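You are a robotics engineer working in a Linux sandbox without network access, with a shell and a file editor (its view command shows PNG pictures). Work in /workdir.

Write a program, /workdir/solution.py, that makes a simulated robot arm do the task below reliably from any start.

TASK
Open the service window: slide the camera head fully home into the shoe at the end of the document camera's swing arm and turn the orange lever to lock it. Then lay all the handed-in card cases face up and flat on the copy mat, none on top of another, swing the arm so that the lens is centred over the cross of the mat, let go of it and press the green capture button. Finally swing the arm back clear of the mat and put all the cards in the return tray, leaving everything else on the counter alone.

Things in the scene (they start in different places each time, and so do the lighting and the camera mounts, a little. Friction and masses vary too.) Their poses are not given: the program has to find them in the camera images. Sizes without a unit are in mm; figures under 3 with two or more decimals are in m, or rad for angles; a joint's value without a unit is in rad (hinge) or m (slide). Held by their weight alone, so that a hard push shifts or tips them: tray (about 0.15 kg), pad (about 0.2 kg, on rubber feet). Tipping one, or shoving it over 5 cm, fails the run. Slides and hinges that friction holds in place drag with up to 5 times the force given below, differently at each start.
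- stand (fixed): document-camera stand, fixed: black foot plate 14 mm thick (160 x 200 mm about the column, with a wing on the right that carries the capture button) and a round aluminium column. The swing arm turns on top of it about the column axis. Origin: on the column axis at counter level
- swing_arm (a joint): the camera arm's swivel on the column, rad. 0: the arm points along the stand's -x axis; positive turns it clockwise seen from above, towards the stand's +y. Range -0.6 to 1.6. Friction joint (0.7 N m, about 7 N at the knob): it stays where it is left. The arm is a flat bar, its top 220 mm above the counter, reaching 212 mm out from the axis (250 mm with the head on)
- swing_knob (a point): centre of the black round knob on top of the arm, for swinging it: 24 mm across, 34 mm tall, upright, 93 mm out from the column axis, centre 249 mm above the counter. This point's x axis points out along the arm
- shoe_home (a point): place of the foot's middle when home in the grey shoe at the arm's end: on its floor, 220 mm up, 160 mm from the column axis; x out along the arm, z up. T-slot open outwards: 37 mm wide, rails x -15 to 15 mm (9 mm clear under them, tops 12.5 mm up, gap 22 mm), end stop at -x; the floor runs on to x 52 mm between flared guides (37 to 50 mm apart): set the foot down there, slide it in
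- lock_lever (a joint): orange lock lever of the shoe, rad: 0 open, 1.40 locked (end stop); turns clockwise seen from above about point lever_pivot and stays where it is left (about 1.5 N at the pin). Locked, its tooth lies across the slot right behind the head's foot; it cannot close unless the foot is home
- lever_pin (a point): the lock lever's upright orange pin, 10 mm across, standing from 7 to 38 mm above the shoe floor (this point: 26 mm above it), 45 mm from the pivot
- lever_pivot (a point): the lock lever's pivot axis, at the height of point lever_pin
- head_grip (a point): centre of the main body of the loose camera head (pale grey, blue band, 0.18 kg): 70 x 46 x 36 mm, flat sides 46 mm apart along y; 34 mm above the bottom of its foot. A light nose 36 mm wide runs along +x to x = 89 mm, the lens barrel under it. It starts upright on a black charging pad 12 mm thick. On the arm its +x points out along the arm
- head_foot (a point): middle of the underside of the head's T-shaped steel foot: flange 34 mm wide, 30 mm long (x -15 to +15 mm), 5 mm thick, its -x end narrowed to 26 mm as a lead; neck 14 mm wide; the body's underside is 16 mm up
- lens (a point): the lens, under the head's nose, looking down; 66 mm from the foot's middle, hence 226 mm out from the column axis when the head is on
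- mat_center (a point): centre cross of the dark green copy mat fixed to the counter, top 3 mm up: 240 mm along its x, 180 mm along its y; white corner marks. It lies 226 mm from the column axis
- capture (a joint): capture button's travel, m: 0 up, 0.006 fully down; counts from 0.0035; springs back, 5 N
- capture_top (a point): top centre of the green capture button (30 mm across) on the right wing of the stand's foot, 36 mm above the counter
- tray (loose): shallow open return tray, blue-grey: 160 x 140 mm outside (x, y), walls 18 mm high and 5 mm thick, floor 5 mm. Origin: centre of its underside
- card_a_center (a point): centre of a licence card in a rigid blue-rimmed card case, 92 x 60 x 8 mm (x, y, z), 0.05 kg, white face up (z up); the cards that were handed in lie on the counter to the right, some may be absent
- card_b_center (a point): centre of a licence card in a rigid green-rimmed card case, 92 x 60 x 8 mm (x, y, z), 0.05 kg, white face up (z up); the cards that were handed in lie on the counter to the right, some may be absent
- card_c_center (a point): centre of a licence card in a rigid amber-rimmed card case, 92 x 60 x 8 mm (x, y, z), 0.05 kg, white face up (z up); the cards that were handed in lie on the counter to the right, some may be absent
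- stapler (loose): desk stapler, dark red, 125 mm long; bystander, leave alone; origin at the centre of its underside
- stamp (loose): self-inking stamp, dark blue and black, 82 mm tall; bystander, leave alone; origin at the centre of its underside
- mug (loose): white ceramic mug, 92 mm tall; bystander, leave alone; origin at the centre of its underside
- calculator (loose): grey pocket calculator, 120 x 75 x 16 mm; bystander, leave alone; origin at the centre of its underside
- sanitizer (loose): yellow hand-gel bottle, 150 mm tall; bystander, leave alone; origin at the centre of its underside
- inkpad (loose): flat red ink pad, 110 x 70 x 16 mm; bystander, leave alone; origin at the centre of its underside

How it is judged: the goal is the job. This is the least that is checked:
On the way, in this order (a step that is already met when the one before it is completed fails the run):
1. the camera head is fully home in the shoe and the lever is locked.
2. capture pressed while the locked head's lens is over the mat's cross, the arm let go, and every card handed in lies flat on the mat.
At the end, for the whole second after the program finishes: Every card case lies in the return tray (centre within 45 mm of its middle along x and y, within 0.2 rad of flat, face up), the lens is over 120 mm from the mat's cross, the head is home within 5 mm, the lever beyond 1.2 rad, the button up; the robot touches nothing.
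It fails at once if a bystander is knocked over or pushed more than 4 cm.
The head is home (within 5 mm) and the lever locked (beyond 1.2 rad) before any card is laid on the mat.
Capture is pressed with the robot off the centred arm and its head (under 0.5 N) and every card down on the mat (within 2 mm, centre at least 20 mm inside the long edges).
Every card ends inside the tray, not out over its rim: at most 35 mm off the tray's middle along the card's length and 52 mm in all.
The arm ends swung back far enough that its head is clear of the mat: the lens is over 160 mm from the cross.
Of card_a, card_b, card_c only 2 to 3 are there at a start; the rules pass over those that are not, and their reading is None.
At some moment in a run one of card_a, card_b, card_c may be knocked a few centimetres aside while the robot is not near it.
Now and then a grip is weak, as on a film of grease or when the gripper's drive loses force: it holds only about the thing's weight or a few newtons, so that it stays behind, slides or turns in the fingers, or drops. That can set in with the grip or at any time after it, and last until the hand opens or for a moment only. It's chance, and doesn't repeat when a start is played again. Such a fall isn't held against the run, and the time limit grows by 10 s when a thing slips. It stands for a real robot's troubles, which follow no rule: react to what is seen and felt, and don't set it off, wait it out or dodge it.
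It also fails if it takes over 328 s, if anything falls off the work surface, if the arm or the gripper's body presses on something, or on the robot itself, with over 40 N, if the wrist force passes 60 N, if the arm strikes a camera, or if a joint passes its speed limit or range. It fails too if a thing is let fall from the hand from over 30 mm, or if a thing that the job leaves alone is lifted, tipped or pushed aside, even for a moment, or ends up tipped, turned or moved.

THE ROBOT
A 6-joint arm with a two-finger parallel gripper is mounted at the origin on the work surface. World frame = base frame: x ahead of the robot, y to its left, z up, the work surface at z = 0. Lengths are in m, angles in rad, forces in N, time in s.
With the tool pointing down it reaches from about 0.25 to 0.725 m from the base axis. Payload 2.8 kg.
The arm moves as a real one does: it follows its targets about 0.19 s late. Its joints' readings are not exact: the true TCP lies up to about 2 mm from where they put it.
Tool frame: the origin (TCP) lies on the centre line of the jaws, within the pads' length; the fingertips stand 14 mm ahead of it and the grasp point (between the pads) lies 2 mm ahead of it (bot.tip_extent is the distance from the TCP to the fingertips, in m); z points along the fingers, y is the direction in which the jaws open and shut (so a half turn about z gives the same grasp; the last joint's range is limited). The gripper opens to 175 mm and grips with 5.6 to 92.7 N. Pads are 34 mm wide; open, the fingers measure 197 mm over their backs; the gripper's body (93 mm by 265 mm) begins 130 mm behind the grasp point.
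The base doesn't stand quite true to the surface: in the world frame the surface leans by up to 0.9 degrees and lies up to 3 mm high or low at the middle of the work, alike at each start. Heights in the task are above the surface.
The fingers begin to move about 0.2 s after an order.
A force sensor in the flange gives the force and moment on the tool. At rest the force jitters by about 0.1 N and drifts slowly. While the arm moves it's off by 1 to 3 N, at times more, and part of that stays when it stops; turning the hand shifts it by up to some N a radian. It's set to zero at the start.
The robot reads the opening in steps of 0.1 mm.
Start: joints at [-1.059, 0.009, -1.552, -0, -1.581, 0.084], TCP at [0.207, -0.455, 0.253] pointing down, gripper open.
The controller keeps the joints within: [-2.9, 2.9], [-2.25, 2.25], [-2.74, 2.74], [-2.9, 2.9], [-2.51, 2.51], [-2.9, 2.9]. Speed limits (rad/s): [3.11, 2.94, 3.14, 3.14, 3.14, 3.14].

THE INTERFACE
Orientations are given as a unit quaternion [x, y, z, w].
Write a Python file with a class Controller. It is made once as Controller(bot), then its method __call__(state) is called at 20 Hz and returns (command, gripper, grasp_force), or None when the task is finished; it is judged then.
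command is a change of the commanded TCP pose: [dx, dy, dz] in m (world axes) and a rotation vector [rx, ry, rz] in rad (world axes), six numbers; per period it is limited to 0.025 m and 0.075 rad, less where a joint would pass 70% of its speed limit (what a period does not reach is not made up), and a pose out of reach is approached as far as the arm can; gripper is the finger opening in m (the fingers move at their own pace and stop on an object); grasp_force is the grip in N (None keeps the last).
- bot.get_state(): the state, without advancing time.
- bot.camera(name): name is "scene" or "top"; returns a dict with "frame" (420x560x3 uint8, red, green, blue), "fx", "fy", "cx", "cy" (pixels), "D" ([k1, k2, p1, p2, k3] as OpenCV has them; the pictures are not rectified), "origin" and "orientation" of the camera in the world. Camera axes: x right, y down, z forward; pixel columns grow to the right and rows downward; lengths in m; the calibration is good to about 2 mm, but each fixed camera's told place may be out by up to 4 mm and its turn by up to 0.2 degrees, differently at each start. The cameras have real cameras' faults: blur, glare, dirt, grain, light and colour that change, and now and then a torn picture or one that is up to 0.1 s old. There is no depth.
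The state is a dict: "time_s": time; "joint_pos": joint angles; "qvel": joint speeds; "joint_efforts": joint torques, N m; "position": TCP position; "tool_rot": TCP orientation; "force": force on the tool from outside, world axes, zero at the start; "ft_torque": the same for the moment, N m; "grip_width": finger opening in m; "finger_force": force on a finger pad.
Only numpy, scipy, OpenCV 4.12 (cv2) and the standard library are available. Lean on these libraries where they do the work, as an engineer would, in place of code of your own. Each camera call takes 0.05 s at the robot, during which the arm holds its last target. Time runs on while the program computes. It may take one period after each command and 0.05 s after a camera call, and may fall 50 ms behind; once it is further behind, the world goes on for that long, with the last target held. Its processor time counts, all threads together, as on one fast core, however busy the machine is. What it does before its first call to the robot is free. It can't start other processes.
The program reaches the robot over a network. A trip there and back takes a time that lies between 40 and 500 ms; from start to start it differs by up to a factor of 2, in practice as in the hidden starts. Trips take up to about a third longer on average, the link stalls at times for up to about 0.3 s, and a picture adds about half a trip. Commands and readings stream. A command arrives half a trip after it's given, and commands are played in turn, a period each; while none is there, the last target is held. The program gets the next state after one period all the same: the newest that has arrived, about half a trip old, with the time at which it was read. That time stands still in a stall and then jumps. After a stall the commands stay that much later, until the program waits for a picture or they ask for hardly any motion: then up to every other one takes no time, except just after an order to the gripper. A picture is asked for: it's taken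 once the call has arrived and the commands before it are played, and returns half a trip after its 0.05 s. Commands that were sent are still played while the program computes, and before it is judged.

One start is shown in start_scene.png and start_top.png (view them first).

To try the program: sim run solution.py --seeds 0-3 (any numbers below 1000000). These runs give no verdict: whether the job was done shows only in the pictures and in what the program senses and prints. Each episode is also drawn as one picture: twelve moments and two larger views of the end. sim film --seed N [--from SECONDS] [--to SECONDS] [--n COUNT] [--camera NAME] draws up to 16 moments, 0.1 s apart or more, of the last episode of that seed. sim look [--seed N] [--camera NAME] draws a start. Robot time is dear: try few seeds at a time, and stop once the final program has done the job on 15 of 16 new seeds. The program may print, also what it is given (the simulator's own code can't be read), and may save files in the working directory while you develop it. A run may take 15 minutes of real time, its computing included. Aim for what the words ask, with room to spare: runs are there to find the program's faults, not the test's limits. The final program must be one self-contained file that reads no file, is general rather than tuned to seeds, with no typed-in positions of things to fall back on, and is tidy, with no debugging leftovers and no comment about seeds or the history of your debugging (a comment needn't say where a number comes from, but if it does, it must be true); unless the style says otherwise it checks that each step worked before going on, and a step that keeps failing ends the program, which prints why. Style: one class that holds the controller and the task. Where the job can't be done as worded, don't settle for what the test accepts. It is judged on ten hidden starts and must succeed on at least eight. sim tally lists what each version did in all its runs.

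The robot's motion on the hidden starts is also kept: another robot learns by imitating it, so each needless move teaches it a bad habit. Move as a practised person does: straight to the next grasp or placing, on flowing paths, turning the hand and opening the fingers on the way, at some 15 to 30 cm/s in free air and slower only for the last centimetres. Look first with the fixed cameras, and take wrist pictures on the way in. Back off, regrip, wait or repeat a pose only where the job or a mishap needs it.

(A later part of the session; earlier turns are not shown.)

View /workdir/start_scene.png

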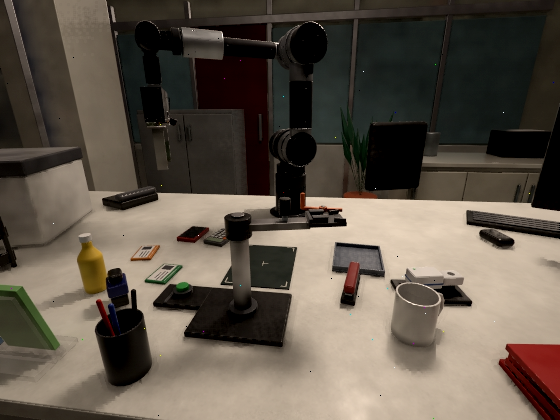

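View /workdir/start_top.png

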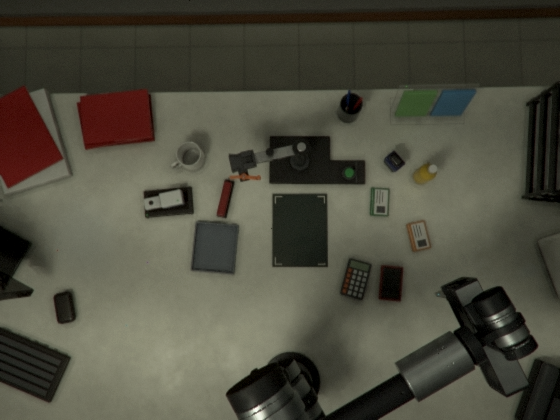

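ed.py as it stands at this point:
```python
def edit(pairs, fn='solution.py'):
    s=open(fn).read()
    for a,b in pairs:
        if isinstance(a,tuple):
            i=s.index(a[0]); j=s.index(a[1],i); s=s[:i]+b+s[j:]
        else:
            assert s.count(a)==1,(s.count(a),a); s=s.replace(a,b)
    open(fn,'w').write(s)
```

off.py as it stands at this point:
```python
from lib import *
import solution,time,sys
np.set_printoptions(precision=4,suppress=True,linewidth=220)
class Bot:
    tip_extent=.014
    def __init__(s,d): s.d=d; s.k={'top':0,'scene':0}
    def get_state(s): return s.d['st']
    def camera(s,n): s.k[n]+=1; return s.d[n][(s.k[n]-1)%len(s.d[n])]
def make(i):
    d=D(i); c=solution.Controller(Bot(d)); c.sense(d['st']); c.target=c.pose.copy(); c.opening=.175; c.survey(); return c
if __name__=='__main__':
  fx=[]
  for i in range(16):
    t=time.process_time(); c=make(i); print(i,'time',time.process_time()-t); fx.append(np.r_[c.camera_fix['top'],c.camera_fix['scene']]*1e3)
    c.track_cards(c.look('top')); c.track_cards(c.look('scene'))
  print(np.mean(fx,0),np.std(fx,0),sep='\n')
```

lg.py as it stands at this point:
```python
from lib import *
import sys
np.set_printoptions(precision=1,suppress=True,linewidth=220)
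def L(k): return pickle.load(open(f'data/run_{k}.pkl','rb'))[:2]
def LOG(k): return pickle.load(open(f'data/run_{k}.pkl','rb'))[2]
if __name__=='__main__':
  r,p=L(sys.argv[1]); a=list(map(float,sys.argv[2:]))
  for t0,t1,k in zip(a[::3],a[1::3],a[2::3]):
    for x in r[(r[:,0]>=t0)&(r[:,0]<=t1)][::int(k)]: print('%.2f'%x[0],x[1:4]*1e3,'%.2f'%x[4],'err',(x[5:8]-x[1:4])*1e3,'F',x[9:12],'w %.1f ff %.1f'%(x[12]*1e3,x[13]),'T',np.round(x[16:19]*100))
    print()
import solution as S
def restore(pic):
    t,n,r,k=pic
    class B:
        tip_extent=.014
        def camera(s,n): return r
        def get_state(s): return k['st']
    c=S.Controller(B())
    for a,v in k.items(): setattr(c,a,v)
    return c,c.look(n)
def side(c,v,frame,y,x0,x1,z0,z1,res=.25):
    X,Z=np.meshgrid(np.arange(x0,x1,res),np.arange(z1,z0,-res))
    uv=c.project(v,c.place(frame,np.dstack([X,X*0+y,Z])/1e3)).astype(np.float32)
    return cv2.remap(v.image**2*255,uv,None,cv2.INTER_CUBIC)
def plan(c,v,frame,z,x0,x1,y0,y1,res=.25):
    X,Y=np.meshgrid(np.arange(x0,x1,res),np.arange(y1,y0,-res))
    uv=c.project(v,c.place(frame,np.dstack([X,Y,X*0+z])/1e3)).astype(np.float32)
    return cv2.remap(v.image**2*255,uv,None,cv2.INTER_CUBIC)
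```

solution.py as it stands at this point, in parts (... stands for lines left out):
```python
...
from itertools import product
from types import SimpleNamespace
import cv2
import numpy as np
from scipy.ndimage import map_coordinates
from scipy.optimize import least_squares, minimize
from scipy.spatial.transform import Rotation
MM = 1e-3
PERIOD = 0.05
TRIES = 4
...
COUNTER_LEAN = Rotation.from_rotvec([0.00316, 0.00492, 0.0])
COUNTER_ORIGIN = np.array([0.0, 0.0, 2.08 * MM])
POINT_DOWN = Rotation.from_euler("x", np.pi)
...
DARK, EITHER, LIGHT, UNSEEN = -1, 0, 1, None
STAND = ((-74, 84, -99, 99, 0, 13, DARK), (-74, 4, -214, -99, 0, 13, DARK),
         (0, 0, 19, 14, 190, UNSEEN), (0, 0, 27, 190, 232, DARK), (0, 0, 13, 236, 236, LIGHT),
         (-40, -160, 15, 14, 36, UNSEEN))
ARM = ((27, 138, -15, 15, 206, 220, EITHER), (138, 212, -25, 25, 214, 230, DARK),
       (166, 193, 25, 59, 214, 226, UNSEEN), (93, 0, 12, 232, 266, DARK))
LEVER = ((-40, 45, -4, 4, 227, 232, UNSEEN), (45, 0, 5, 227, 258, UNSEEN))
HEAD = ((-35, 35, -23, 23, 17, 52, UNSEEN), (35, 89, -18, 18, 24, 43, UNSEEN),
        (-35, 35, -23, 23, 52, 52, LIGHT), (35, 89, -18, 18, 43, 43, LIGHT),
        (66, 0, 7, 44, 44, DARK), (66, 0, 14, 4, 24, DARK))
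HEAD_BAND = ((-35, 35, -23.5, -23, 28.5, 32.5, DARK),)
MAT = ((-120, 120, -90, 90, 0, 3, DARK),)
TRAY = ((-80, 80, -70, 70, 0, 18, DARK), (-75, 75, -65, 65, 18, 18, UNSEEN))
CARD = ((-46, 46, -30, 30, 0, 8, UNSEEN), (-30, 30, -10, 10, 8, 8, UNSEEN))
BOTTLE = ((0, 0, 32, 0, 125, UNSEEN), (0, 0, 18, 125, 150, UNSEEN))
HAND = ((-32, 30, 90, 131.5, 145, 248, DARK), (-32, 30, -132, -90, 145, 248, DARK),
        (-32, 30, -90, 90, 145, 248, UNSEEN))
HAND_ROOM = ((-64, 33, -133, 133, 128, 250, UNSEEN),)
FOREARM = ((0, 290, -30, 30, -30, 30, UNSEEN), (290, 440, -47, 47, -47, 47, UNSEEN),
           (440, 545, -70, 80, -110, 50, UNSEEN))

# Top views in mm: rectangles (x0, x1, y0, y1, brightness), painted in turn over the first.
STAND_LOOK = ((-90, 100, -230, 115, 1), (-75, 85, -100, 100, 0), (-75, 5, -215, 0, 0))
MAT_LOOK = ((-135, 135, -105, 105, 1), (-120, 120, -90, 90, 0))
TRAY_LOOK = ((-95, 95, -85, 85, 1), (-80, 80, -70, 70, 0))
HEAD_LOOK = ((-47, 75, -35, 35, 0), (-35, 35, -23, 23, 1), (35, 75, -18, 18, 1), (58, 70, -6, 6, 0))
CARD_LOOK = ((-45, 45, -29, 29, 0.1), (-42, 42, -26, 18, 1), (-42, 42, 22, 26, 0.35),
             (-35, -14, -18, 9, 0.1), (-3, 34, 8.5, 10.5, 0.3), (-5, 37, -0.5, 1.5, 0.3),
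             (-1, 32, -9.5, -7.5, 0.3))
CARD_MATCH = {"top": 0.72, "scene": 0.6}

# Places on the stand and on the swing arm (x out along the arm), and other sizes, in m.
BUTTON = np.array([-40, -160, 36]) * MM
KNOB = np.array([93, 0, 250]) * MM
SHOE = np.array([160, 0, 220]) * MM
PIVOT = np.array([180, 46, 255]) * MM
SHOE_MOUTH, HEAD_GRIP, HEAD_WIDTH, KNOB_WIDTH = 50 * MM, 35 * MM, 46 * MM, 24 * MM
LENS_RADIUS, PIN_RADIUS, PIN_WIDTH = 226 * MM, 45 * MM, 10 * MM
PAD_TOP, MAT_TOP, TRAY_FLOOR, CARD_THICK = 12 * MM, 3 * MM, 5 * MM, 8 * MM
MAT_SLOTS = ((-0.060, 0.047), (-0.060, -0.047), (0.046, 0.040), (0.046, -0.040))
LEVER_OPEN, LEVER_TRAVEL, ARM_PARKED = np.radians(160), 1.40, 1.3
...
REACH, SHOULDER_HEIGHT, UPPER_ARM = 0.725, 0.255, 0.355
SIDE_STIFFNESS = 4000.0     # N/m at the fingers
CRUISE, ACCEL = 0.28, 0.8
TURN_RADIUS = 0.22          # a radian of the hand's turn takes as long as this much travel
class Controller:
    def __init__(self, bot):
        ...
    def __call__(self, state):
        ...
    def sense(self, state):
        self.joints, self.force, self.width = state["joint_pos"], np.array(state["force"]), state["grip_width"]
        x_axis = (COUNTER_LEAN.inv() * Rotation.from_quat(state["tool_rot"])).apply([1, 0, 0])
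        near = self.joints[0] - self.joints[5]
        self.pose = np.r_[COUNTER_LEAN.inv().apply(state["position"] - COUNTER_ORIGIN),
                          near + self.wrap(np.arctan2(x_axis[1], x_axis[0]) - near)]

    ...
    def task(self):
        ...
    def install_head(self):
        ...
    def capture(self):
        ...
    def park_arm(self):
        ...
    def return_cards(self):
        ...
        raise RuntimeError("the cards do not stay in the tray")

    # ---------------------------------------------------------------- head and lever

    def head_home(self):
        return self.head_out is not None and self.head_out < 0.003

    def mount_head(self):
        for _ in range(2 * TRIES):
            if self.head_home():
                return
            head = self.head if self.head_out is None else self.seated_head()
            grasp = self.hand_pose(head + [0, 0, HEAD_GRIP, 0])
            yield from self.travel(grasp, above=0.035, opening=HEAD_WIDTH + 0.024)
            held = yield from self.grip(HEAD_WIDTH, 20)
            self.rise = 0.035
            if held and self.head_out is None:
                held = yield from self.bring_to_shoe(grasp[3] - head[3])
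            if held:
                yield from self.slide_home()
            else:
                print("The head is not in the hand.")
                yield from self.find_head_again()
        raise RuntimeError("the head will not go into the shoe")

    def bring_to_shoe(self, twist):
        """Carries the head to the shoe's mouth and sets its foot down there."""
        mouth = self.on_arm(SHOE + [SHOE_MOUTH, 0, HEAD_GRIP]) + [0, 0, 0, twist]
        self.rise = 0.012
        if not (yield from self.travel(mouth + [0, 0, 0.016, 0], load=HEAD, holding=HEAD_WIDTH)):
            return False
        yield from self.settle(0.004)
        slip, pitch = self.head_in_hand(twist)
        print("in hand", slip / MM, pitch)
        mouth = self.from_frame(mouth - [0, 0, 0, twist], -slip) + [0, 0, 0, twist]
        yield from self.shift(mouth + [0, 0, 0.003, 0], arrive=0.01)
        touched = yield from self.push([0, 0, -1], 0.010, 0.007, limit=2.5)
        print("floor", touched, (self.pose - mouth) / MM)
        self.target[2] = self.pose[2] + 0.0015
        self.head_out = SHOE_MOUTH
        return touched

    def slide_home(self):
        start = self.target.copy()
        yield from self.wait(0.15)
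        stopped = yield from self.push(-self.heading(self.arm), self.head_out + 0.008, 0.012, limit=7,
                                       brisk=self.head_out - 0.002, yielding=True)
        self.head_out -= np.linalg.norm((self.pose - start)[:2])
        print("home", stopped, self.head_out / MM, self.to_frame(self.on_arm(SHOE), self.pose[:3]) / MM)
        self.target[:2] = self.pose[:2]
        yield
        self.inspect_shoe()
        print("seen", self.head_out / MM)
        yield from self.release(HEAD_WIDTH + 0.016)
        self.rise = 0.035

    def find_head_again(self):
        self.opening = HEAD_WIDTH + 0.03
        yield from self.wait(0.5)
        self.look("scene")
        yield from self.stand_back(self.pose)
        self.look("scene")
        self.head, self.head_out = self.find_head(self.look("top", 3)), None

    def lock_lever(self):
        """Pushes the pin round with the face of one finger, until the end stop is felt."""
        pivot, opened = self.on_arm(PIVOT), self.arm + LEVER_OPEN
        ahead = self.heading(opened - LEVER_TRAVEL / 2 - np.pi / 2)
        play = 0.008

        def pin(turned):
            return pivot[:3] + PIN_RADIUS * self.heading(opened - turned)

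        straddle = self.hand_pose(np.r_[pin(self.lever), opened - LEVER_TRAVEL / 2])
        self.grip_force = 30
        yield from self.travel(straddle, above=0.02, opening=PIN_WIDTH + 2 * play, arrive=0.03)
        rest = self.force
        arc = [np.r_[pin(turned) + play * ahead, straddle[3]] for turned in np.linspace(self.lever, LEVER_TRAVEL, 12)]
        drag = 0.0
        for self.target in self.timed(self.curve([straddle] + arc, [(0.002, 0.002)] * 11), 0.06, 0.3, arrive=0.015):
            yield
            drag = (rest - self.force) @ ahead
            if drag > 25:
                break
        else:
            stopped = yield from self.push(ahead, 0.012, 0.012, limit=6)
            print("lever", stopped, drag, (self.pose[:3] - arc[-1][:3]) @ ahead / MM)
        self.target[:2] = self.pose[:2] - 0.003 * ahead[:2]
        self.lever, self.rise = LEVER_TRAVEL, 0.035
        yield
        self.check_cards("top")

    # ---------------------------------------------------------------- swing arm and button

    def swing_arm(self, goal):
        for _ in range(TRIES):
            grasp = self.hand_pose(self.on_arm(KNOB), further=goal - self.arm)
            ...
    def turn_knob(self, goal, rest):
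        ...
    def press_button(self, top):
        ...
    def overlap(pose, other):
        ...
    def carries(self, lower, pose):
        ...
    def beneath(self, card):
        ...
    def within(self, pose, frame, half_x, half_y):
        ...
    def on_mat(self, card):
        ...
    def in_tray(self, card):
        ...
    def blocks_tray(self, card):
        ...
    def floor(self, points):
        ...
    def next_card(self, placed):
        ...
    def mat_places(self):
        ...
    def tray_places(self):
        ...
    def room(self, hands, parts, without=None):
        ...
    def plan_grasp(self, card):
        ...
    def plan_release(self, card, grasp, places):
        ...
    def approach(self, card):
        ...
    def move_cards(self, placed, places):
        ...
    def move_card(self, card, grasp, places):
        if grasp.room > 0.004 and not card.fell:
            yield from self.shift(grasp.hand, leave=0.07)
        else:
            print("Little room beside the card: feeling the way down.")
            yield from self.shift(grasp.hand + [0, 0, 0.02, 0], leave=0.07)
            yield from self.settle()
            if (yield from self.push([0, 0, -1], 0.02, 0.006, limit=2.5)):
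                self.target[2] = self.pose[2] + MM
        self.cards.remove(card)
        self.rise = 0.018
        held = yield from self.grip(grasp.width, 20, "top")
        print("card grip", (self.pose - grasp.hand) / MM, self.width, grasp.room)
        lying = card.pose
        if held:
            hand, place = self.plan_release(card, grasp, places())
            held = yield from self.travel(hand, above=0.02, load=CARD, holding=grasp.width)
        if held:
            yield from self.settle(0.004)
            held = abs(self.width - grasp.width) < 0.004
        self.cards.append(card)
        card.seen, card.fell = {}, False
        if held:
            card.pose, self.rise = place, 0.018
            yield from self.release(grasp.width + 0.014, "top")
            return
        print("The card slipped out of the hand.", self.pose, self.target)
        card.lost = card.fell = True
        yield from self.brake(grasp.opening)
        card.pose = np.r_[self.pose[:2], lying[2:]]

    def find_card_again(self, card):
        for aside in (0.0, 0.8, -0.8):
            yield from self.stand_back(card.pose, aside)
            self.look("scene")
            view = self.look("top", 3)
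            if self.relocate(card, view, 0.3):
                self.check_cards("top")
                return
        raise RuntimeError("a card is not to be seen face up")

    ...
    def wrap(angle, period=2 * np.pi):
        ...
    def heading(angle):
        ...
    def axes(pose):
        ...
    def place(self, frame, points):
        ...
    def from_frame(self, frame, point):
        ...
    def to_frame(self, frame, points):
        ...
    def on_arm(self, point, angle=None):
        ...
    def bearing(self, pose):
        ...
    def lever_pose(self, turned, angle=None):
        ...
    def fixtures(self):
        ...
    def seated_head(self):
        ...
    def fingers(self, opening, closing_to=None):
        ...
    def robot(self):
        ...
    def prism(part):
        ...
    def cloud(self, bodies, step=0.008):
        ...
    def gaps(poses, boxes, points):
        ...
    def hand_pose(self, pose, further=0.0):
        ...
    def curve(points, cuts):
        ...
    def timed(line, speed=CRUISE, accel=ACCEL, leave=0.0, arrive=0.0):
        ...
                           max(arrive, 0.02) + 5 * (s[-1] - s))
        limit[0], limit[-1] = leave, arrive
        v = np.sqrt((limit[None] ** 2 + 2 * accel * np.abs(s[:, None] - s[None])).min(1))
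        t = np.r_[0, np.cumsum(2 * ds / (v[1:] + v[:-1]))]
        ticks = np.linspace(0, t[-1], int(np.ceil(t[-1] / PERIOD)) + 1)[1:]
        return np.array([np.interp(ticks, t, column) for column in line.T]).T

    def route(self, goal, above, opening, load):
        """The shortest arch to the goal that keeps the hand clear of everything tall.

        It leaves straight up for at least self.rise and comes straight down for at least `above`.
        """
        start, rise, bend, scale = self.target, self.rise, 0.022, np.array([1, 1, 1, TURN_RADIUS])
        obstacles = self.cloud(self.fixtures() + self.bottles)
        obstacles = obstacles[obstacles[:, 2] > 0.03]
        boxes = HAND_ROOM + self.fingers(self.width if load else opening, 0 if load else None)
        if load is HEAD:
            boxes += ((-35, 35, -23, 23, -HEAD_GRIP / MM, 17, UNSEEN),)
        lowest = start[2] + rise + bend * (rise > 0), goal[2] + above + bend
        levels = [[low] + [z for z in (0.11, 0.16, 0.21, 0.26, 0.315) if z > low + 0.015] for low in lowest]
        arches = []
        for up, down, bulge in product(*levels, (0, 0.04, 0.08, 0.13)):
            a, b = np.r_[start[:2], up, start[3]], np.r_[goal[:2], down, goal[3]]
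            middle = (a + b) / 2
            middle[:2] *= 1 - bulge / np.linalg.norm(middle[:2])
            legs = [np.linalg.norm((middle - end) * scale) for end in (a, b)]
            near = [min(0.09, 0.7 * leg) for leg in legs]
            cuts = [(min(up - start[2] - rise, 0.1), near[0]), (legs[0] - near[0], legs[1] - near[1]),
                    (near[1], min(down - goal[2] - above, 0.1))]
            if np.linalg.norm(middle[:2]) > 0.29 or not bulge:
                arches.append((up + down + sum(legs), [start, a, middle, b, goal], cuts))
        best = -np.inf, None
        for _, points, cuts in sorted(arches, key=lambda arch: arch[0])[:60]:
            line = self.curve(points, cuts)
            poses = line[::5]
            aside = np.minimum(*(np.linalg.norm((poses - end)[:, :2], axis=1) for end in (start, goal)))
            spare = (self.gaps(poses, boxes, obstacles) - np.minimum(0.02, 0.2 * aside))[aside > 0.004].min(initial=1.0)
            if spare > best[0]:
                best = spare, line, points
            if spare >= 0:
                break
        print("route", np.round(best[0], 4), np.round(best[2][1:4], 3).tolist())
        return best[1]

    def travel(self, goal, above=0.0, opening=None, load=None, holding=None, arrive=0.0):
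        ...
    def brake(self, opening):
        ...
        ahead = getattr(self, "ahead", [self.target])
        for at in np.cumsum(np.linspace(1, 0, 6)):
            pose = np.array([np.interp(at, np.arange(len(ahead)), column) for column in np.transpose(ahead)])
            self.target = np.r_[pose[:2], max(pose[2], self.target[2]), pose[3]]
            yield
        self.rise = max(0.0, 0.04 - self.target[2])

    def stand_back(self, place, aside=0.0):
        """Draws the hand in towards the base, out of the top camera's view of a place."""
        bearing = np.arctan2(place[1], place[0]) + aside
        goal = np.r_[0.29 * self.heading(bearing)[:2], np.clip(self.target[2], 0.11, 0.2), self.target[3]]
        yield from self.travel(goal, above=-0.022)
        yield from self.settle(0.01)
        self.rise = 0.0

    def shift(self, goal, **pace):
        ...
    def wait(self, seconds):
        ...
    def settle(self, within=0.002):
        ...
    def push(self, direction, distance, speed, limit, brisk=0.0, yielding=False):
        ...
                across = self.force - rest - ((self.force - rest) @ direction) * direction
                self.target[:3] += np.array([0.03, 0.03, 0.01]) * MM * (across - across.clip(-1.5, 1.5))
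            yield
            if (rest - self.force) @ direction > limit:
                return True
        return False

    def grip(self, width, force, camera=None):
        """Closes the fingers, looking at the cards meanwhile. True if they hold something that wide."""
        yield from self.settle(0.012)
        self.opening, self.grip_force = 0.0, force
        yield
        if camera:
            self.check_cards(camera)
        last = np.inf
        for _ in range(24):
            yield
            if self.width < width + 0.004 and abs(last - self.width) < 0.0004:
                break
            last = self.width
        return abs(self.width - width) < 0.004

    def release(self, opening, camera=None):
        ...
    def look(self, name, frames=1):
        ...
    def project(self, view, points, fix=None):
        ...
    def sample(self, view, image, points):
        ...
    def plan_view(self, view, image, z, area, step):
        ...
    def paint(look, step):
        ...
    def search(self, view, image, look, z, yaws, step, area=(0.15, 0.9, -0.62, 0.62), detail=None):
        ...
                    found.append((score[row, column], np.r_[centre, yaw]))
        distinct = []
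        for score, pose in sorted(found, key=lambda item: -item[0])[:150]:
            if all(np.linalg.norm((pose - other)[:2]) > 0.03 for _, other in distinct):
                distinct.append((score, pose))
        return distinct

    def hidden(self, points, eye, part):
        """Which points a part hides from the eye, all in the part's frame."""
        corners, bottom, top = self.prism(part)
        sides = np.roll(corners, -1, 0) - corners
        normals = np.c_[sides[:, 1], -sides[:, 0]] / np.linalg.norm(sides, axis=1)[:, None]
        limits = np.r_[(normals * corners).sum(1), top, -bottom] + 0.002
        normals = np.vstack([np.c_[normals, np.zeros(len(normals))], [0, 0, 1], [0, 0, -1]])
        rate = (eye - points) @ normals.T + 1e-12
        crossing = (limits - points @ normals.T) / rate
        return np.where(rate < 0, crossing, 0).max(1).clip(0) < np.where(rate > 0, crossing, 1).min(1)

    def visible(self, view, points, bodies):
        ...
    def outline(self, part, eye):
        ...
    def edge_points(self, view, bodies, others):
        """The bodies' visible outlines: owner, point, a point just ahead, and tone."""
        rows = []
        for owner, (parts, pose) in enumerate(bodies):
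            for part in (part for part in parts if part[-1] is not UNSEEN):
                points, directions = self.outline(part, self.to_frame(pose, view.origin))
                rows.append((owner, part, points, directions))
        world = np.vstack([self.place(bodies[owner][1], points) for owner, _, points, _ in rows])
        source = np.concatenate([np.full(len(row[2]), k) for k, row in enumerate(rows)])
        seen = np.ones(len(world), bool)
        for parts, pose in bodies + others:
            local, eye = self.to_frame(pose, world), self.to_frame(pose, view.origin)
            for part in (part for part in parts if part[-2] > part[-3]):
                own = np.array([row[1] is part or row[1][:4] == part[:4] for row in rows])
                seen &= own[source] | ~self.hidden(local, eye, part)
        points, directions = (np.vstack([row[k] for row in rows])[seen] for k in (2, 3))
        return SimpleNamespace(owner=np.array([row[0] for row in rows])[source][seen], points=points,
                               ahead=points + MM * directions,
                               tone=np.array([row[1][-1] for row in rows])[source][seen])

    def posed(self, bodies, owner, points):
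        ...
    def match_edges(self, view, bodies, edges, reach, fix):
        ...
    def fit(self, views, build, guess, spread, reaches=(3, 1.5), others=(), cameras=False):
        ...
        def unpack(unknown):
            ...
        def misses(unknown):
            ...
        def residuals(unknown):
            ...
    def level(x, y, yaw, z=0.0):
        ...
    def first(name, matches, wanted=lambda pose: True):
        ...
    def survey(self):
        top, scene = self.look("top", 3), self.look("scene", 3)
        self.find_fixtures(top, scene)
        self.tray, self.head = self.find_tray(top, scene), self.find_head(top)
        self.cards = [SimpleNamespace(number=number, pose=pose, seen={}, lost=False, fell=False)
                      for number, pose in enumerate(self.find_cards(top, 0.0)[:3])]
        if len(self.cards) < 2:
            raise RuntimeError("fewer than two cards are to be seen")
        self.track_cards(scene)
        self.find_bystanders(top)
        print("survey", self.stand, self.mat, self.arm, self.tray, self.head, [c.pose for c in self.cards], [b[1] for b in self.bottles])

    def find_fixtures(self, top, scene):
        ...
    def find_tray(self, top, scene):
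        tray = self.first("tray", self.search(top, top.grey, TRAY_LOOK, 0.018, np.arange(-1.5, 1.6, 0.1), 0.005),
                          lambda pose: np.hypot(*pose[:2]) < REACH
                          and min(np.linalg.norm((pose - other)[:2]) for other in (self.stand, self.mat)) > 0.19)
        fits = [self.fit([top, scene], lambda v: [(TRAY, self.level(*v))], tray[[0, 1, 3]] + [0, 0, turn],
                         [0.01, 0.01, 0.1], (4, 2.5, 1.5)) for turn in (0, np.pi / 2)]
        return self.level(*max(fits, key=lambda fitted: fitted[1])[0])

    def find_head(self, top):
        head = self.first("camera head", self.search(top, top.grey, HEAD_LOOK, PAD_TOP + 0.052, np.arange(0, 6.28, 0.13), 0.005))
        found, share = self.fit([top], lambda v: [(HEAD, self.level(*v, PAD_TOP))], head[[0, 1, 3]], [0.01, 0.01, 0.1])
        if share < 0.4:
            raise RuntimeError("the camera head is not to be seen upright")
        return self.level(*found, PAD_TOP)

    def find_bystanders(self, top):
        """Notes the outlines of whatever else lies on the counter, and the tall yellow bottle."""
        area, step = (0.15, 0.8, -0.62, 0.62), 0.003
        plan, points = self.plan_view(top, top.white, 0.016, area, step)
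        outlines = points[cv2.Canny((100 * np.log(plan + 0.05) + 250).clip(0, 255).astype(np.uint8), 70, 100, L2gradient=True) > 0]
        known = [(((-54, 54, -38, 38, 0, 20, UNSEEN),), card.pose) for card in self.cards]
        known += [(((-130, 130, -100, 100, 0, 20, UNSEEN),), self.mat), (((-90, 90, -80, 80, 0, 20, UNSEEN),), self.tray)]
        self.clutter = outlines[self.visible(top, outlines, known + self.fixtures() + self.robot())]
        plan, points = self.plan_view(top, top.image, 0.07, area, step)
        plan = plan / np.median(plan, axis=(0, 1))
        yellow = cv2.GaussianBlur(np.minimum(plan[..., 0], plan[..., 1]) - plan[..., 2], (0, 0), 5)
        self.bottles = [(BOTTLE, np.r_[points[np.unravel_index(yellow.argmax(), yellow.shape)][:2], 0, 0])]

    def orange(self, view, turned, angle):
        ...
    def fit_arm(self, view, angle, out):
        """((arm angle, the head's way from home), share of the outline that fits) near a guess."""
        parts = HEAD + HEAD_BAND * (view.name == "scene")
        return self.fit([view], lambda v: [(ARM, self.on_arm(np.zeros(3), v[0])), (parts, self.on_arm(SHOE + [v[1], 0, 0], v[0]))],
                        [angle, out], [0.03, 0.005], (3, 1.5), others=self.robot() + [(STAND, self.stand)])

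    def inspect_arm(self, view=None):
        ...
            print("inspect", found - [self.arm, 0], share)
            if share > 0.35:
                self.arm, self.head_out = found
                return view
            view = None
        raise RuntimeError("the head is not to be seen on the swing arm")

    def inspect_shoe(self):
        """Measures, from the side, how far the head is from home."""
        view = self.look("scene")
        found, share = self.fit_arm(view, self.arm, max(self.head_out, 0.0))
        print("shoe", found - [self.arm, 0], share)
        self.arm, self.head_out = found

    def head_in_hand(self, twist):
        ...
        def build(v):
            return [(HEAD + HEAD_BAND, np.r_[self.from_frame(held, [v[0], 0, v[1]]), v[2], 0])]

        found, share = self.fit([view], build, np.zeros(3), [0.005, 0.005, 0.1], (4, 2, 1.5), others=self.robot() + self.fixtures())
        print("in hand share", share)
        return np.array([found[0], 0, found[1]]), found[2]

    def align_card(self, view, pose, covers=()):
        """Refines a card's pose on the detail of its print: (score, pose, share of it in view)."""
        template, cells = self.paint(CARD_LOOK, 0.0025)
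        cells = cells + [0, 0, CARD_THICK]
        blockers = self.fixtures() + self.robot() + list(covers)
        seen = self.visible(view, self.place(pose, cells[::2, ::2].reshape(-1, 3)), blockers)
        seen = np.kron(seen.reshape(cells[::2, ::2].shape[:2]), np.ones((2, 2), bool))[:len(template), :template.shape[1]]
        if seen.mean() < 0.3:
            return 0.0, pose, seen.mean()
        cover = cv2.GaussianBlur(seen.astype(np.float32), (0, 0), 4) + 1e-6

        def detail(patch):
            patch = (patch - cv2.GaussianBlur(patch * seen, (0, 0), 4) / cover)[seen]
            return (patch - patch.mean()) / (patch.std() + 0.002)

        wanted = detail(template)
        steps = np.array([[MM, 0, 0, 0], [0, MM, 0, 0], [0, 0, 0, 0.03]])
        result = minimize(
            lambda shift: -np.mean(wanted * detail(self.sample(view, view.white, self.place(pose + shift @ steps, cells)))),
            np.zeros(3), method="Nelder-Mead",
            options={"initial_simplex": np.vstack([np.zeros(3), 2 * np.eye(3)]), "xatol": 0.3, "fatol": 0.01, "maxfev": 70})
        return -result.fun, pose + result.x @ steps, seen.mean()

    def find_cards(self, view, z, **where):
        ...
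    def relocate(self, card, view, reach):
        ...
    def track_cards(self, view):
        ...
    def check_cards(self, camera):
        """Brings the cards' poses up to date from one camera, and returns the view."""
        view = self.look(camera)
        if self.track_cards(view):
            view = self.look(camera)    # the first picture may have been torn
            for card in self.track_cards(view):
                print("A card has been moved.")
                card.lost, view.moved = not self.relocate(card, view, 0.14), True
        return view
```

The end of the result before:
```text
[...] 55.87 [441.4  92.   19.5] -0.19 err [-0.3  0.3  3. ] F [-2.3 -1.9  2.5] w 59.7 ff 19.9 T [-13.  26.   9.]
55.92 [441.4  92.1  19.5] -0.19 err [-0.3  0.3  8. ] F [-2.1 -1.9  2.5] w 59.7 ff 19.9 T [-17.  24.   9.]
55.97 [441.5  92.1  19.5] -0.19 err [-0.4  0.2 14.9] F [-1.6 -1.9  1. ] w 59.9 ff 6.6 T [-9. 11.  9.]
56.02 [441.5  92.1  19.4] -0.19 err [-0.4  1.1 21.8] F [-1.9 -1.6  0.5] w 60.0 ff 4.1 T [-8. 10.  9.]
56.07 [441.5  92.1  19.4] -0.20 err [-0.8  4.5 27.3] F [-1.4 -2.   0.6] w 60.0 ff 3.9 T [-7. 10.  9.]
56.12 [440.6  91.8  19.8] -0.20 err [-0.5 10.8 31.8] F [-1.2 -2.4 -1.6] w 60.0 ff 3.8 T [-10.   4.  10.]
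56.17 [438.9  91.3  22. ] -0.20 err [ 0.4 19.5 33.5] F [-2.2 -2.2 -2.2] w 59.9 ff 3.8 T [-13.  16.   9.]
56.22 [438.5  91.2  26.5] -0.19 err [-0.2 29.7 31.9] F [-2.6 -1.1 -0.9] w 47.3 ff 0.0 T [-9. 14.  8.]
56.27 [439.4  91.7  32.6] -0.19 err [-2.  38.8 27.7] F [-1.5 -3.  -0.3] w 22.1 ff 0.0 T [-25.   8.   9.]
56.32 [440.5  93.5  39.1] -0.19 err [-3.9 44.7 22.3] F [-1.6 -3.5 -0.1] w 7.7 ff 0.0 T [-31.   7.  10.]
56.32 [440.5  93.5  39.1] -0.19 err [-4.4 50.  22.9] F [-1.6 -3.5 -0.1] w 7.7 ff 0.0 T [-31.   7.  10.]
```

```bash
cd /workdir; python3 - <<'E'
from ed import edit
edit([
("HEAD_BAND = ((-35, 35, -23.5, -23, 28.5, 32.5, DARK),)","BANDED_HEAD = HEAD + ((-35, 35, -23.5, -23, 28, 32, DARK), (-35, 35, 23, 23.5, 28, 32, DARK))"),
("HEAD_LOOK = ((-47, 75, -35, 35, 0), (-35, 35, -23, 23, 1), (35, 75, -18, 18, 1), (58, 70, -6, 6, 0))",
 "HEAD_LOOKS = [((-47, 80, -35, 35, ground), (-35, 35, -23, 23, 1), (35, 80, -18, 18, 1), (58, 70, -6, 6, 0))\n              for ground in (0, 0.8)]     # on its black pad, and on the pale counter"),
("""        self.joints, self.force, self.width = state["joint_pos"], np.array(state["force"]), state["grip_width"]
""","""        self.joints, self.force = state["joint_pos"], np.array(state["force"])
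        self.width, self.squeeze = state["grip_width"], state["finger_force"]
"""),
(("    def mount_head(","    def lock_lever("),'''    def mount_head(self):
        for attempt in range(2 * TRIES):
            if self.head_home():
                return
            head = self.head if self.head_out is None else self.seated_head()
            grasp = self.hand_pose(head + [0, 0, HEAD_GRIP, 0])
            yield from self.travel(grasp, above=0.035, opening=HEAD_WIDTH + 0.024)
            held = yield from self.grip(HEAD_WIDTH, 20)
            self.rise = 0.025
            if held and self.head_out is None:
                held = yield from self.bring_to_shoe(grasp, grasp[3] - head[3], doubt=attempt < 2)
            if held:
                yield from self.slide_home()
            if self.head_out is None and self.holds(HEAD_WIDTH):
                yield from self.put_head_back(grasp)
            yield from self.release(max(self.width, HEAD_WIDTH) + 0.016)
            self.rise = np.clip(0.09 - self.target[2], 0.035 * (self.head_out is not None), 0.035)
            if self.head_out is None:
                yield from self.find_head_again()
        raise RuntimeError("the head will not go into the shoe")

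    def bring_to_shoe(self, grasp, twist, doubt):
        """Carries the head to the shoe's mouth and sets its foot down there. False if that fails."""
        mouth = self.on_arm(SHOE + [SHOE_MOUTH, 0, HEAD_GRIP])
        hover = mouth + [0, 0, 0.016, twist]
        if not (yield from self.travel(hover, holding=HEAD_WIDTH)):
            print("The grip on the head has given way.")
            yield from self.settle(0.004)
            return False
        yield from self.settle(0.004)
        (along, up, tipped), share = self.head_in_hand(twist)
        print("in hand", along / MM, up / MM, tipped, share)
        if share < 0.5 and not doubt:
            along = up = 0.0
        elif share < 0.5 or abs(tipped) > 0.06 or np.hypot(along, up) > 0.012:
            print("The head has shifted in the fingers.")
            return False
        mouth = self.from_frame(mouth, [-along, 0, -up]) + [0, 0, 0, twist]
        yield from self.shift(mouth + [0, 0, 0.003, 0], arrive=0.01)
        touched = yield from self.push([0, 0, -1], 0.010, 0.007, limit=2.5)
        print("floor", touched, (self.pose - mouth) / MM)
        self.target[2] = self.pose[2] + MM
        if not self.holds(HEAD_WIDTH):
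            return False
        if touched or self.squeeze < 0.4 * self.grip_force:     # a weak grip passes on no touch
            self.head_out = SHOE_MOUTH
        return self.head_out is not None

    def slide_home(self):
        """Slides the head in up to the end stop, then sees how far from home it is."""
        start = self.target.copy()
        yield from self.wait(0.15)
        stopped = yield from self.push(-self.heading(self.arm), self.head_out + 0.008, 0.012, limit=7,
                                       brisk=self.head_out - 0.002, yielding=True)
        self.target[:2] = self.pose[:2]
        felt = max(0.0, self.head_out - np.linalg.norm((self.pose - start)[:2]))
        print("home", stopped, felt / MM, self.to_frame(self.on_arm(SHOE), self.pose[:3]) / MM)
        yield
        self.head_out = self.inspect_shoe(felt)
        if self.head_out is None and self.holds(HEAD_WIDTH):
            self.head_out = felt
        if self.head_out is not None and self.head_out > 0.04:      # too far out to stand by itself
            self.head_out = None
        if not self.head_home():
            print("The head did not slide home.")

    def put_head_back(self, grasp):
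        """Stands the head where it was taken from, gripping so lightly that it settles level."""
        self.rise = 0.016 * (self.target[2] > SHOE[2])
        if (yield from self.travel(grasp + [0, 0, 0.03, 0], holding=HEAD_WIDTH, weak_ok=True)):
            self.grip_force = 8
            yield from self.wait(0.2)
            if self.holds(HEAD_WIDTH):
                yield from self.shift(grasp, speed=0.04)
                yield from self.settle()

    def find_head_again(self):
        found, share = self.fit_head([self.look("scene")], self.head, 0.0)
        print("head again", found - self.head, share)
        if share > 0.45 and np.linalg.norm((found - self.head)[:2]) < 0.005:
            return
        yield from self.stand_back(self.head)
        self.head = self.find_head(self.look("top", 3), self.look("scene", 3))

'''),
("""        card.seen, card.fell = {}, False
        if held:""","""        card.seen, card.fell = {}, False
        if held:"""),
(("        lying = card.pose\n","    def find_card_again"),'''        if held:
            hand, place = self.plan_release(card, grasp, places())
            held = yield from self.travel(hand, above=0.02, holding=grasp.width, weak_ok=True)
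        if held:
            yield from self.settle(0.004)
        self.cards.append(card)
        card.seen, card.fell = {}, False
        if held and self.holds(grasp.width):
            card.pose, self.rise = place, 0.018
            yield from self.release(grasp.width + 0.014, "top")
            return
        print("The card slipped out of the hand.", self.pose, self.target)
        fall = self.pose[:2]
        yield from self.release(grasp.opening)
        yield from self.shift(np.r_[self.target[:2], max(self.target[2], grasp.hand[2] + 0.04), self.target[3]])
        self.rise = 0.0
        score, pose, share = self.align_card(self.look("scene"), card.pose)
        print("stayed?", score, share, (pose - card.pose) / MM)
        if score > CARD_MATCH["scene"] and share > 0.5 and np.linalg.norm((pose - card.pose)[:2]) < 0.008:
            card.pose = pose
        else:
            card.pose, card.lost, card.fell = np.r_[fall, card.pose[2:]], True, True

'''),
("""            yield from self.stand_back(card.pose, aside)
            self.look("scene")
            view = self.look("top", 3)
            if self.relocate(card, view, 0.3):
""","""            yield from self.stand_back(card.pose, aside)
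            if self.relocate(card, self.look("top", 3), 0.3):
                outline = ((-46, 46, -30, 30, -self.tip / MM, 20, UNSEEN),)
                card.fell &= self.room(card.pose + [0, 0, self.tip + 0.002, 0], outline, without=card)[0] < 0.002
"""),
("self.relocate(card, view, 0.14)","self.relocate(card, view, 0.16)"),
(("    def route(","    def stand_back("),'''    def route(self, goal, above, opening, holding):
        """The shortest arch to the goal that keeps the hand clear of everything tall.

        It leaves straight up for at least self.rise and comes straight down for at least `above`.
        """
        start, rise, bend, scale = self.target, self.rise, 0.022, np.array([1, 1, 1, TURN_RADIUS])
        obstacles = self.cloud(self.fixtures() + self.bottles, 0.012)
        obstacles = obstacles[obstacles[:, 2] > 0.03]
        boxes = HAND_ROOM + (self.fingers(holding, 0) if holding else self.fingers(opening))
        if holding == HEAD_WIDTH:
            boxes += ((-35, 35, -23, 23, -HEAD_GRIP / MM, 17, UNSEEN),)
        lowest = start[2] + rise + bend * (rise > 0), goal[2] + above + bend
        levels = [[low] + [z for z in (0.11, 0.16, 0.21, 0.26, 0.315) if z > low + 0.015] for low in lowest]
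        arches = []
        for up, down, bulge, crest in product(*levels, (0, 0.04, 0.08, 0.13), (0, 0.4)):
            a, b = np.r_[start[:2], up, start[3]], np.r_[goal[:2], down, goal[3]]
            middle = (a + b) / 2
            middle[:2] *= 1 - bulge / np.linalg.norm(middle[:2])
            middle[2] += crest * abs(up - down)
            legs = [np.linalg.norm((middle - end) * scale) for end in (a, b)]
            near = [min(0.09, 0.6 * leg) for leg in legs]
            cuts = [(min(up - start[2] - rise, 0.12), near[0]), (legs[0] - near[0], legs[1] - near[1]),
                    (near[1], min(down - goal[2] - above, 0.12))]
            if (np.linalg.norm(middle[:2]) > 0.29 or not bulge) and (abs(up - down) > 0.04 or not crest):
                arches.append((up + down + sum(legs), [start, a, middle, b, goal], cuts))
        best = -np.inf, None
        for _, points, cuts in sorted(arches, key=lambda arch: arch[0])[:80]:
            line = self.curve(points, cuts)
            poses = line[::6]
            aside = np.minimum(*(np.linalg.norm((poses - end)[:, :2], axis=1) for end in (start, goal)))
            spare = self.gaps(poses, boxes, obstacles) - np.minimum(0.02, 0.2 * aside)
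            spare = spare[aside > 0.004].min(initial=1.0)
            if spare > best[0]:
                best = spare, line, points
            if spare >= 0:
                break
        print("route", np.round(best[0], 4), np.round(best[2][1:4], 3).tolist())
        return best[1]

    def travel(self, goal, above=0.0, opening=None, arrive=0.0, holding=None, weak_ok=False):
        """Moves to the goal, setting the fingers on the way.

        When holding something that wide, it stops and returns False if the thing is lost or,
        unless that is all right, if the grip stays weak.
        """
        opening = self.opening if opening is None else opening
        if np.linalg.norm((goal - self.target)[:2]) < 0.008 and abs(goal[3] - self.target[3]) < 0.1:
            self.opening = opening
            yield from self.shift(goal, arrive=arrive)
            return True
        free, weak = self.target[2] + self.rise - MM, 0
        poses = self.timed(self.route(goal, above, opening, holding), arrive=arrive)
        for step, self.target in enumerate(poses):
            if self.target[2] > free:
                self.opening = opening
            yield
            weak = weak + 1 if self.squeeze < 0.4 * self.grip_force and not weak_ok else 0
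            if holding and (weak >= 4 or not self.holds(holding)):
                yield from self.brake(poses[step:])
                return False
        return True

    def brake(self, ahead):
        """Eases to a stop along the rest of a path, going no lower."""
        for at in np.cumsum(np.linspace(0.8, 0.2, 4)):
            pose = np.array([np.interp(at, np.arange(len(ahead)), column) for column in ahead.T])
            self.target = np.r_[pose[:2], max(pose[2], self.target[2]), pose[3]]
            yield

'''),
("""    def grip(self""","""    def holds(self, width):
        return abs(self.width - width) < 0.004

    def grip(self"""),
("        return abs(self.width - width) < 0.004\n\n    def release","        return self.holds(width)\n\n    def release"),
("    def hidden(self, points, eye, part):\n        \"\"\"Which points a part hides from the eye, all in the part's frame.\"\"\"","    def hidden(self, points, eye, part, margin=0.002):\n        \"\"\"Which points a part, grown by a margin, hides from the eye, all in the part's frame.\"\"\""),
("top, -bottom] + 0.002","top, -bottom] + margin"),
("""                own = np.array([row[1] is part or row[1][:4] == part[:4] for row in rows])
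                seen &= own[source] | ~self.hidden(local, eye, part)""","""                own = np.array([row[1] is part or row[1][:4] == part[:4] for row in rows])[source]
                seen &= own | ~self.hidden(local, eye, part, 0.0002 if parts is BANDED_HEAD else 0.002)"""),
("self.find_head(top)\n","self.find_head(top, scene)\n"),
(("    def find_head(self","    def find_bystanders"),'''    def fit_head(self, views, guess, rise):
        """Fits the upright head near a guess, its height free by about `rise`: (pose, share that fits)."""
        return self.fit(views, lambda v: [(BANDED_HEAD, v)], guess, [0.005, 0.005, rise, 0.1], (4, 2.5, 1.5),
                        others=self.robot() + self.fixtures())

    def find_head(self, top, scene):
        best = None, 0.0
        for look, z in zip(HEAD_LOOKS, (PAD_TOP, 0.0)):
            matches = self.search(top, top.grey, look, z + 0.052, np.arange(0, 6.28, 0.13), 0.005, area=(0.2, 0.85, -0.1, 0.62))
            for _, pose in matches[:4]:
                found, share = self.fit_head([top, scene], pose - [0, 0, 0.052, 0], 0.004)
                print("head", found, share)
                best = max(best, (found, share), key=lambda fitted: fitted[1])
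                if share > 0.5:
                    break
            if best[1] > 0.5:
                break
        found, share = best
        if share < 0.35:
            raise RuntimeError("the camera head is not to be seen standing upright")
        found[2] = PAD_TOP if found[2] > PAD_TOP / 2 else 0.0
        return found

'''),
("""parts = HEAD + HEAD_BAND * (view.name == "scene")""","""parts = BANDED_HEAD if view.name == "scene" else HEAD"""),
(("    def inspect_shoe(","    def align_card("),'''    def inspect_shoe(self, expected):
        """How far the head is from home, seen from the side; None if it is not seen in the shoe."""
        for _ in range(2):
            view = self.look("scene")
            found, share = self.fit_arm(view, self.arm, expected)
            if share < 0.5:
                found, share = max((self.fit_arm(view, self.arm, out) for out in np.arange(0, 0.05, 0.008)),
                                   key=lambda fitted: fitted[1])
            print("shoe", found - [self.arm, 0], share)
            if share > 0.42:
                self.arm = found[0]
                return found[1]
        return None

    def head_in_hand(self, twist):
        """((the head's slip along itself, its slip upwards, its tip), share of its outline that fits)."""
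        for _ in range(2):
            view = self.look("scene")
            held = self.pose - [0, 0, HEAD_GRIP, twist]
            found, share = self.fit([view], lambda v: [(BANDED_HEAD, np.r_[self.from_frame(held, [v[0], 0, v[1]]), v[2], 0])],
                                    np.zeros(3), [0.005, 0.005, 0.1], (4, 2, 1.5), others=self.robot() + self.fixtures())
            if share > 0.5:
                break
        return found, share

'''),
])
E
cat > t5.py <<'E'
from off import *
import lg
S=solution
S.print=lambda *a: print(*a) if a[0] in('head','shoe') else None
for i in range(16):
    c=make(i); v=c.look('scene')
    print(i,[ (np.round((f-c.head)*1e3),round(s,2)) for d in ([0,0,0,0],[.02,0,0,0],[0,.02,0,0],[0,-.05,0,0]) for f,s in [c.fit_head([v],c.head+d,0)]])
import glob
for f in glob.glob('data/run_*'):
    r,p=lg.L(f[9:-4])
    c,v=lg.restore(p[6]); c.sense(p[6][3]['st']); a=c.head_in_hand(0); 
    c,v=lg.restore(p[7]); c.sense(p[7][3]['st']); c.head_out=.05
    print(f,a,c.inspect_shoe(0),[(np.round(x,3),round(s,2)) for o in (.012,.024,.04) for x,s in [c.fit_arm(v,c.arm,o)]])
E
OMP_NUM_THREADS=1 python3 t5.py
```

```text
head [0.6 0.4 0.  1.6] 0.6181818181818182
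0 [(array([ 1., -0.,  0.,  2.]), np.float64(0.6)), (array([26.,  2.,  0., -3.]), np.float64(0.3)), (array([-1., 17.,  0.,  4.]), np.float64(0.28)), (array([  4., -49.,   0.,  88.]), np.float64(0.17))]
head [0.6 0.4 0.  1.3] 0.5964125560538116
1 [(array([  1.,   0.,   0., -11.]), np.float64(0.58)), (array([ 22.,  -4.,   0., -34.]), np.float64(0.16)), (array([  5.,  19.,   0., -10.]), np.float64(0.27)), (array([  3., -52.,   0.,   7.]), np.float64(0.14))]
head [0.6 0.4 0.  1.7] 0.589041095890411
2 [(array([ 1., -1.,  0., -4.]), np.float64(0.48)), (array([28.,  4.,  0., -9.]), np.float64(0.28)), (array([  0.,  17.,   0., -25.]), np.float64(0.25)), (array([ -0., -54.,   0.,  25.]), np.float64(0.23))]
head [0.6 0.4 0.  1.4] 0.6412556053811659
3 [(array([  1.,  -1.,   0., -16.]), np.float64(0.48)), (array([ 30.,  -3.,   0., -21.]), np.float64(0.33)), (array([ 3., 18.,  0., -3.]), np.float64(0.14)), (array([   7.,  -54.,    0., -101.]), np.float64(0.22))]
head [0.6 0.4 0.  1.6] 0.6126126126126126
4 [(array([ 0.,  1.,  0., -7.]), np.float64(0.64)), (array([27.,  2.,  0., 17.]), np.float64(0.16)), (array([-0., 19.,  0., -3.]), np.float64(0.3)), (array([ -0., -54.,   0.,   8.]), np.float64(0.21))]
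head [0.6 0.4 0.  1.5] 0.5874439461883408
5 [(array([ 2., -0.,  0., -5.]), np.float64(0.52)), (array([26.,  0.,  0., -9.]), np.float64(0.2)), (array([  3.,  17.,   0., -12.]), np.float64(0.3)), (array([ -2., -47.,   0.,  -3.]), np.float64(0.19))]
head [0.6 0.4 0.  1.1] 0.5663716814159292
6 [(array([-0.,  1.,  0., -9.]), np.float64(0.55)), (array([ 21.,  -4.,   0., -44.]), np.float64(0.18)), (array([  7.,  18.,   0., -18.]), np.float64(0.26)), (array([ -0., -48.,   0.,  20.]), np.float64(0.14))]
head [0.6 0.4 0.  1.5] 0.509009009009009
7 [(array([ 3., -0.,  0., -3.]), np.float64(0.4)), (array([ 29.,  -2.,   0., -41.]), np.float64(0.19)), (array([  3.,  18.,   0., -23.]), np.float64(0.23)), (array([ -7., -50.,   0.,  44.]), np.float64(0.21))]
head [0.6 0.3 0.  1.3] 0.6666666666666666
8 [(array([  3.,  -1.,   0., -23.]), np.float64(0.55)), (array([ 9., -1.,  0., 60.]), np.float64(0.42)), (array([  7.,  16.,   0., -16.]), np.float64(0.32)), (array([ -2., -55.,   0., -19.]), np.float64(0.18))]
head [0.6 0.4 0.  1.2] 0.5814977973568282
9 [(array([-1.,  1.,  0., -6.]), np.float64(0.52)), (array([ 24.,  -4.,   0., -23.]), np.float64(0.15)), (array([ 7., 21.,  0.,  2.]), np.float64(0.25)), (array([  1., -50.,   0.,  12.]), np.float64(0.19))]
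head [0.6 0.4 0.  1.5] 0.6081081081081081
10 [(array([ -0.,   1.,   0., -11.]), np.float64(0.59)), (array([28.,  0.,  0., 17.]), np.float64(0.25)), (array([  1.,  18.,   0., -13.]), np.float64(0.28)), (array([ -2., -48.,   0.,  45.]), np.float64(0.2))]
head [0.6 0.4 0.  1.7] 0.579185520361991
11 [(array([  2.,   1.,   0., -11.]), np.float64(0.53)), (array([27.,  3.,  0., -9.]), np.float64(0.26)), (array([ -1.,  18.,   0., -12.]), np.float64(0.32)), (array([ -1., -52.,   0.,  27.]), np.float64(0.2))]
head [0.6 0.4 0.  1.3] 0.6816143497757847
12 [(array([  2.,  -0.,   0., -26.]), np.float64(0.59)), (array([29., -7.,  0., -6.]), np.float64(0.34)), (array([  6.,  14.,   0., -34.]), np.float64(0.32)), (array([  0., -51.,   0., -57.]), np.float64(0.14))]
head [0.6 0.4 0.  1.3] 0.6053811659192825
13 [(array([  2.,  -1.,   0., -15.]), np.float64(0.5)), (array([ 25.,  -3.,   0., -37.]), np.float64(0.12)), (array([  7.,  19.,   0., -22.]), np.float64(0.24)), (array([  3., -50.,   0.,  10.]), np.float64(0.13))]
head [0.6 0.4 0.  1.6] 0.579185520361991
14 [(array([ 2., -0.,  0.,  2.]), np.float64(0.61)), (array([ 28.,  -0.,   0., -22.]), np.float64(0.32)), (array([  2.,  19.,   0., -23.]), np.float64(0.3)), (array([  2., -52.,   0.,  72.]), np.float64(0.26))]
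head [0.6 0.4 0.  1.5] 0.5067873303167421
15 [(array([2., 0., 0., 3.]), np.float64(0.54)), (array([ 27.,  -0.,   0., -14.]), np.float64(0.22)), (array([ 2., 18.,  0., -8.]), np.float64(0.25)), (array([ -1., -51.,   0.,  90.]), np.float64(0.11))]
shoe [ 0. -0.] 0.4838709677419355
data/run_382328.pkl (array([ 0., -0.,  0.]), np.float64(0.9195402298850575)) -0.00032340972393172894 [(array([1.7, 0. ]), np.float64(0.38)), (array([1.7, 0. ]), np.float64(0.36)), (array([1.7, 0. ]), np.float64(0.31))]
shoe [-0. -0.] 0.5
data/run_404027.pkl (array([-0., -0.,  0.]), np.float64(0.8433734939759037)) -0.002122433723064202 [(array([1.8, 0. ]), np.float64(0.39)), (array([1.8, 0. ]), np.float64(0.41)), (array([1.8, 0. ]), np.float64(0.37))]
shoe [-0. -0.] 0.8
data/run_390859.pkl (array([ 0., -0.,  0.]), np.float64(0.8666666666666667)) -0.0005824684790013844 [(array([1.9, 0. ]), np.float64(0.58)), (array([1.9, 0. ]), np.float64(0.53)), (array([1.9, 0. ]), np.float64(0.49))]
shoe [ 0. -0.] 0.7288135593220338
data/run_395980.pkl (array([ 0., -0.,  0.]), np.float64(0.8888888888888888)) -0.00022651094597634782 [(array([1.9, 0. ]), np.float64(0.53)), (array([1.9, 0. ]), np.float64(0.48)), (array([1.9, 0. ]), np.float64(0.45))]
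shoe [-0. -0.] 0.7126436781609196
data/run_389718.pkl (array([-0., -0.,  0.]), np.float64(0.7901234567901234)) -0.0026748592403529367 [(array([1.9, 0. ]), np.float64(0.53)), (array([1.9, 0. ]), np.float64(0.45)), (array([1.9, 0. ]), np.float64(0.42))]
shoe [-0. -0.] 0.7844311377245509
data/run_380180.pkl (array([ 0., -0.,  0.]), np.float64(0.7397260273972602)) -0.0011818123245107292 [(array([1.9, 0. ]), np.float64(0.62)), (array([1.9, 0. ]), np.float64(0.55)), (array([1.9, 0. ]), np.float64(0.46))]
```

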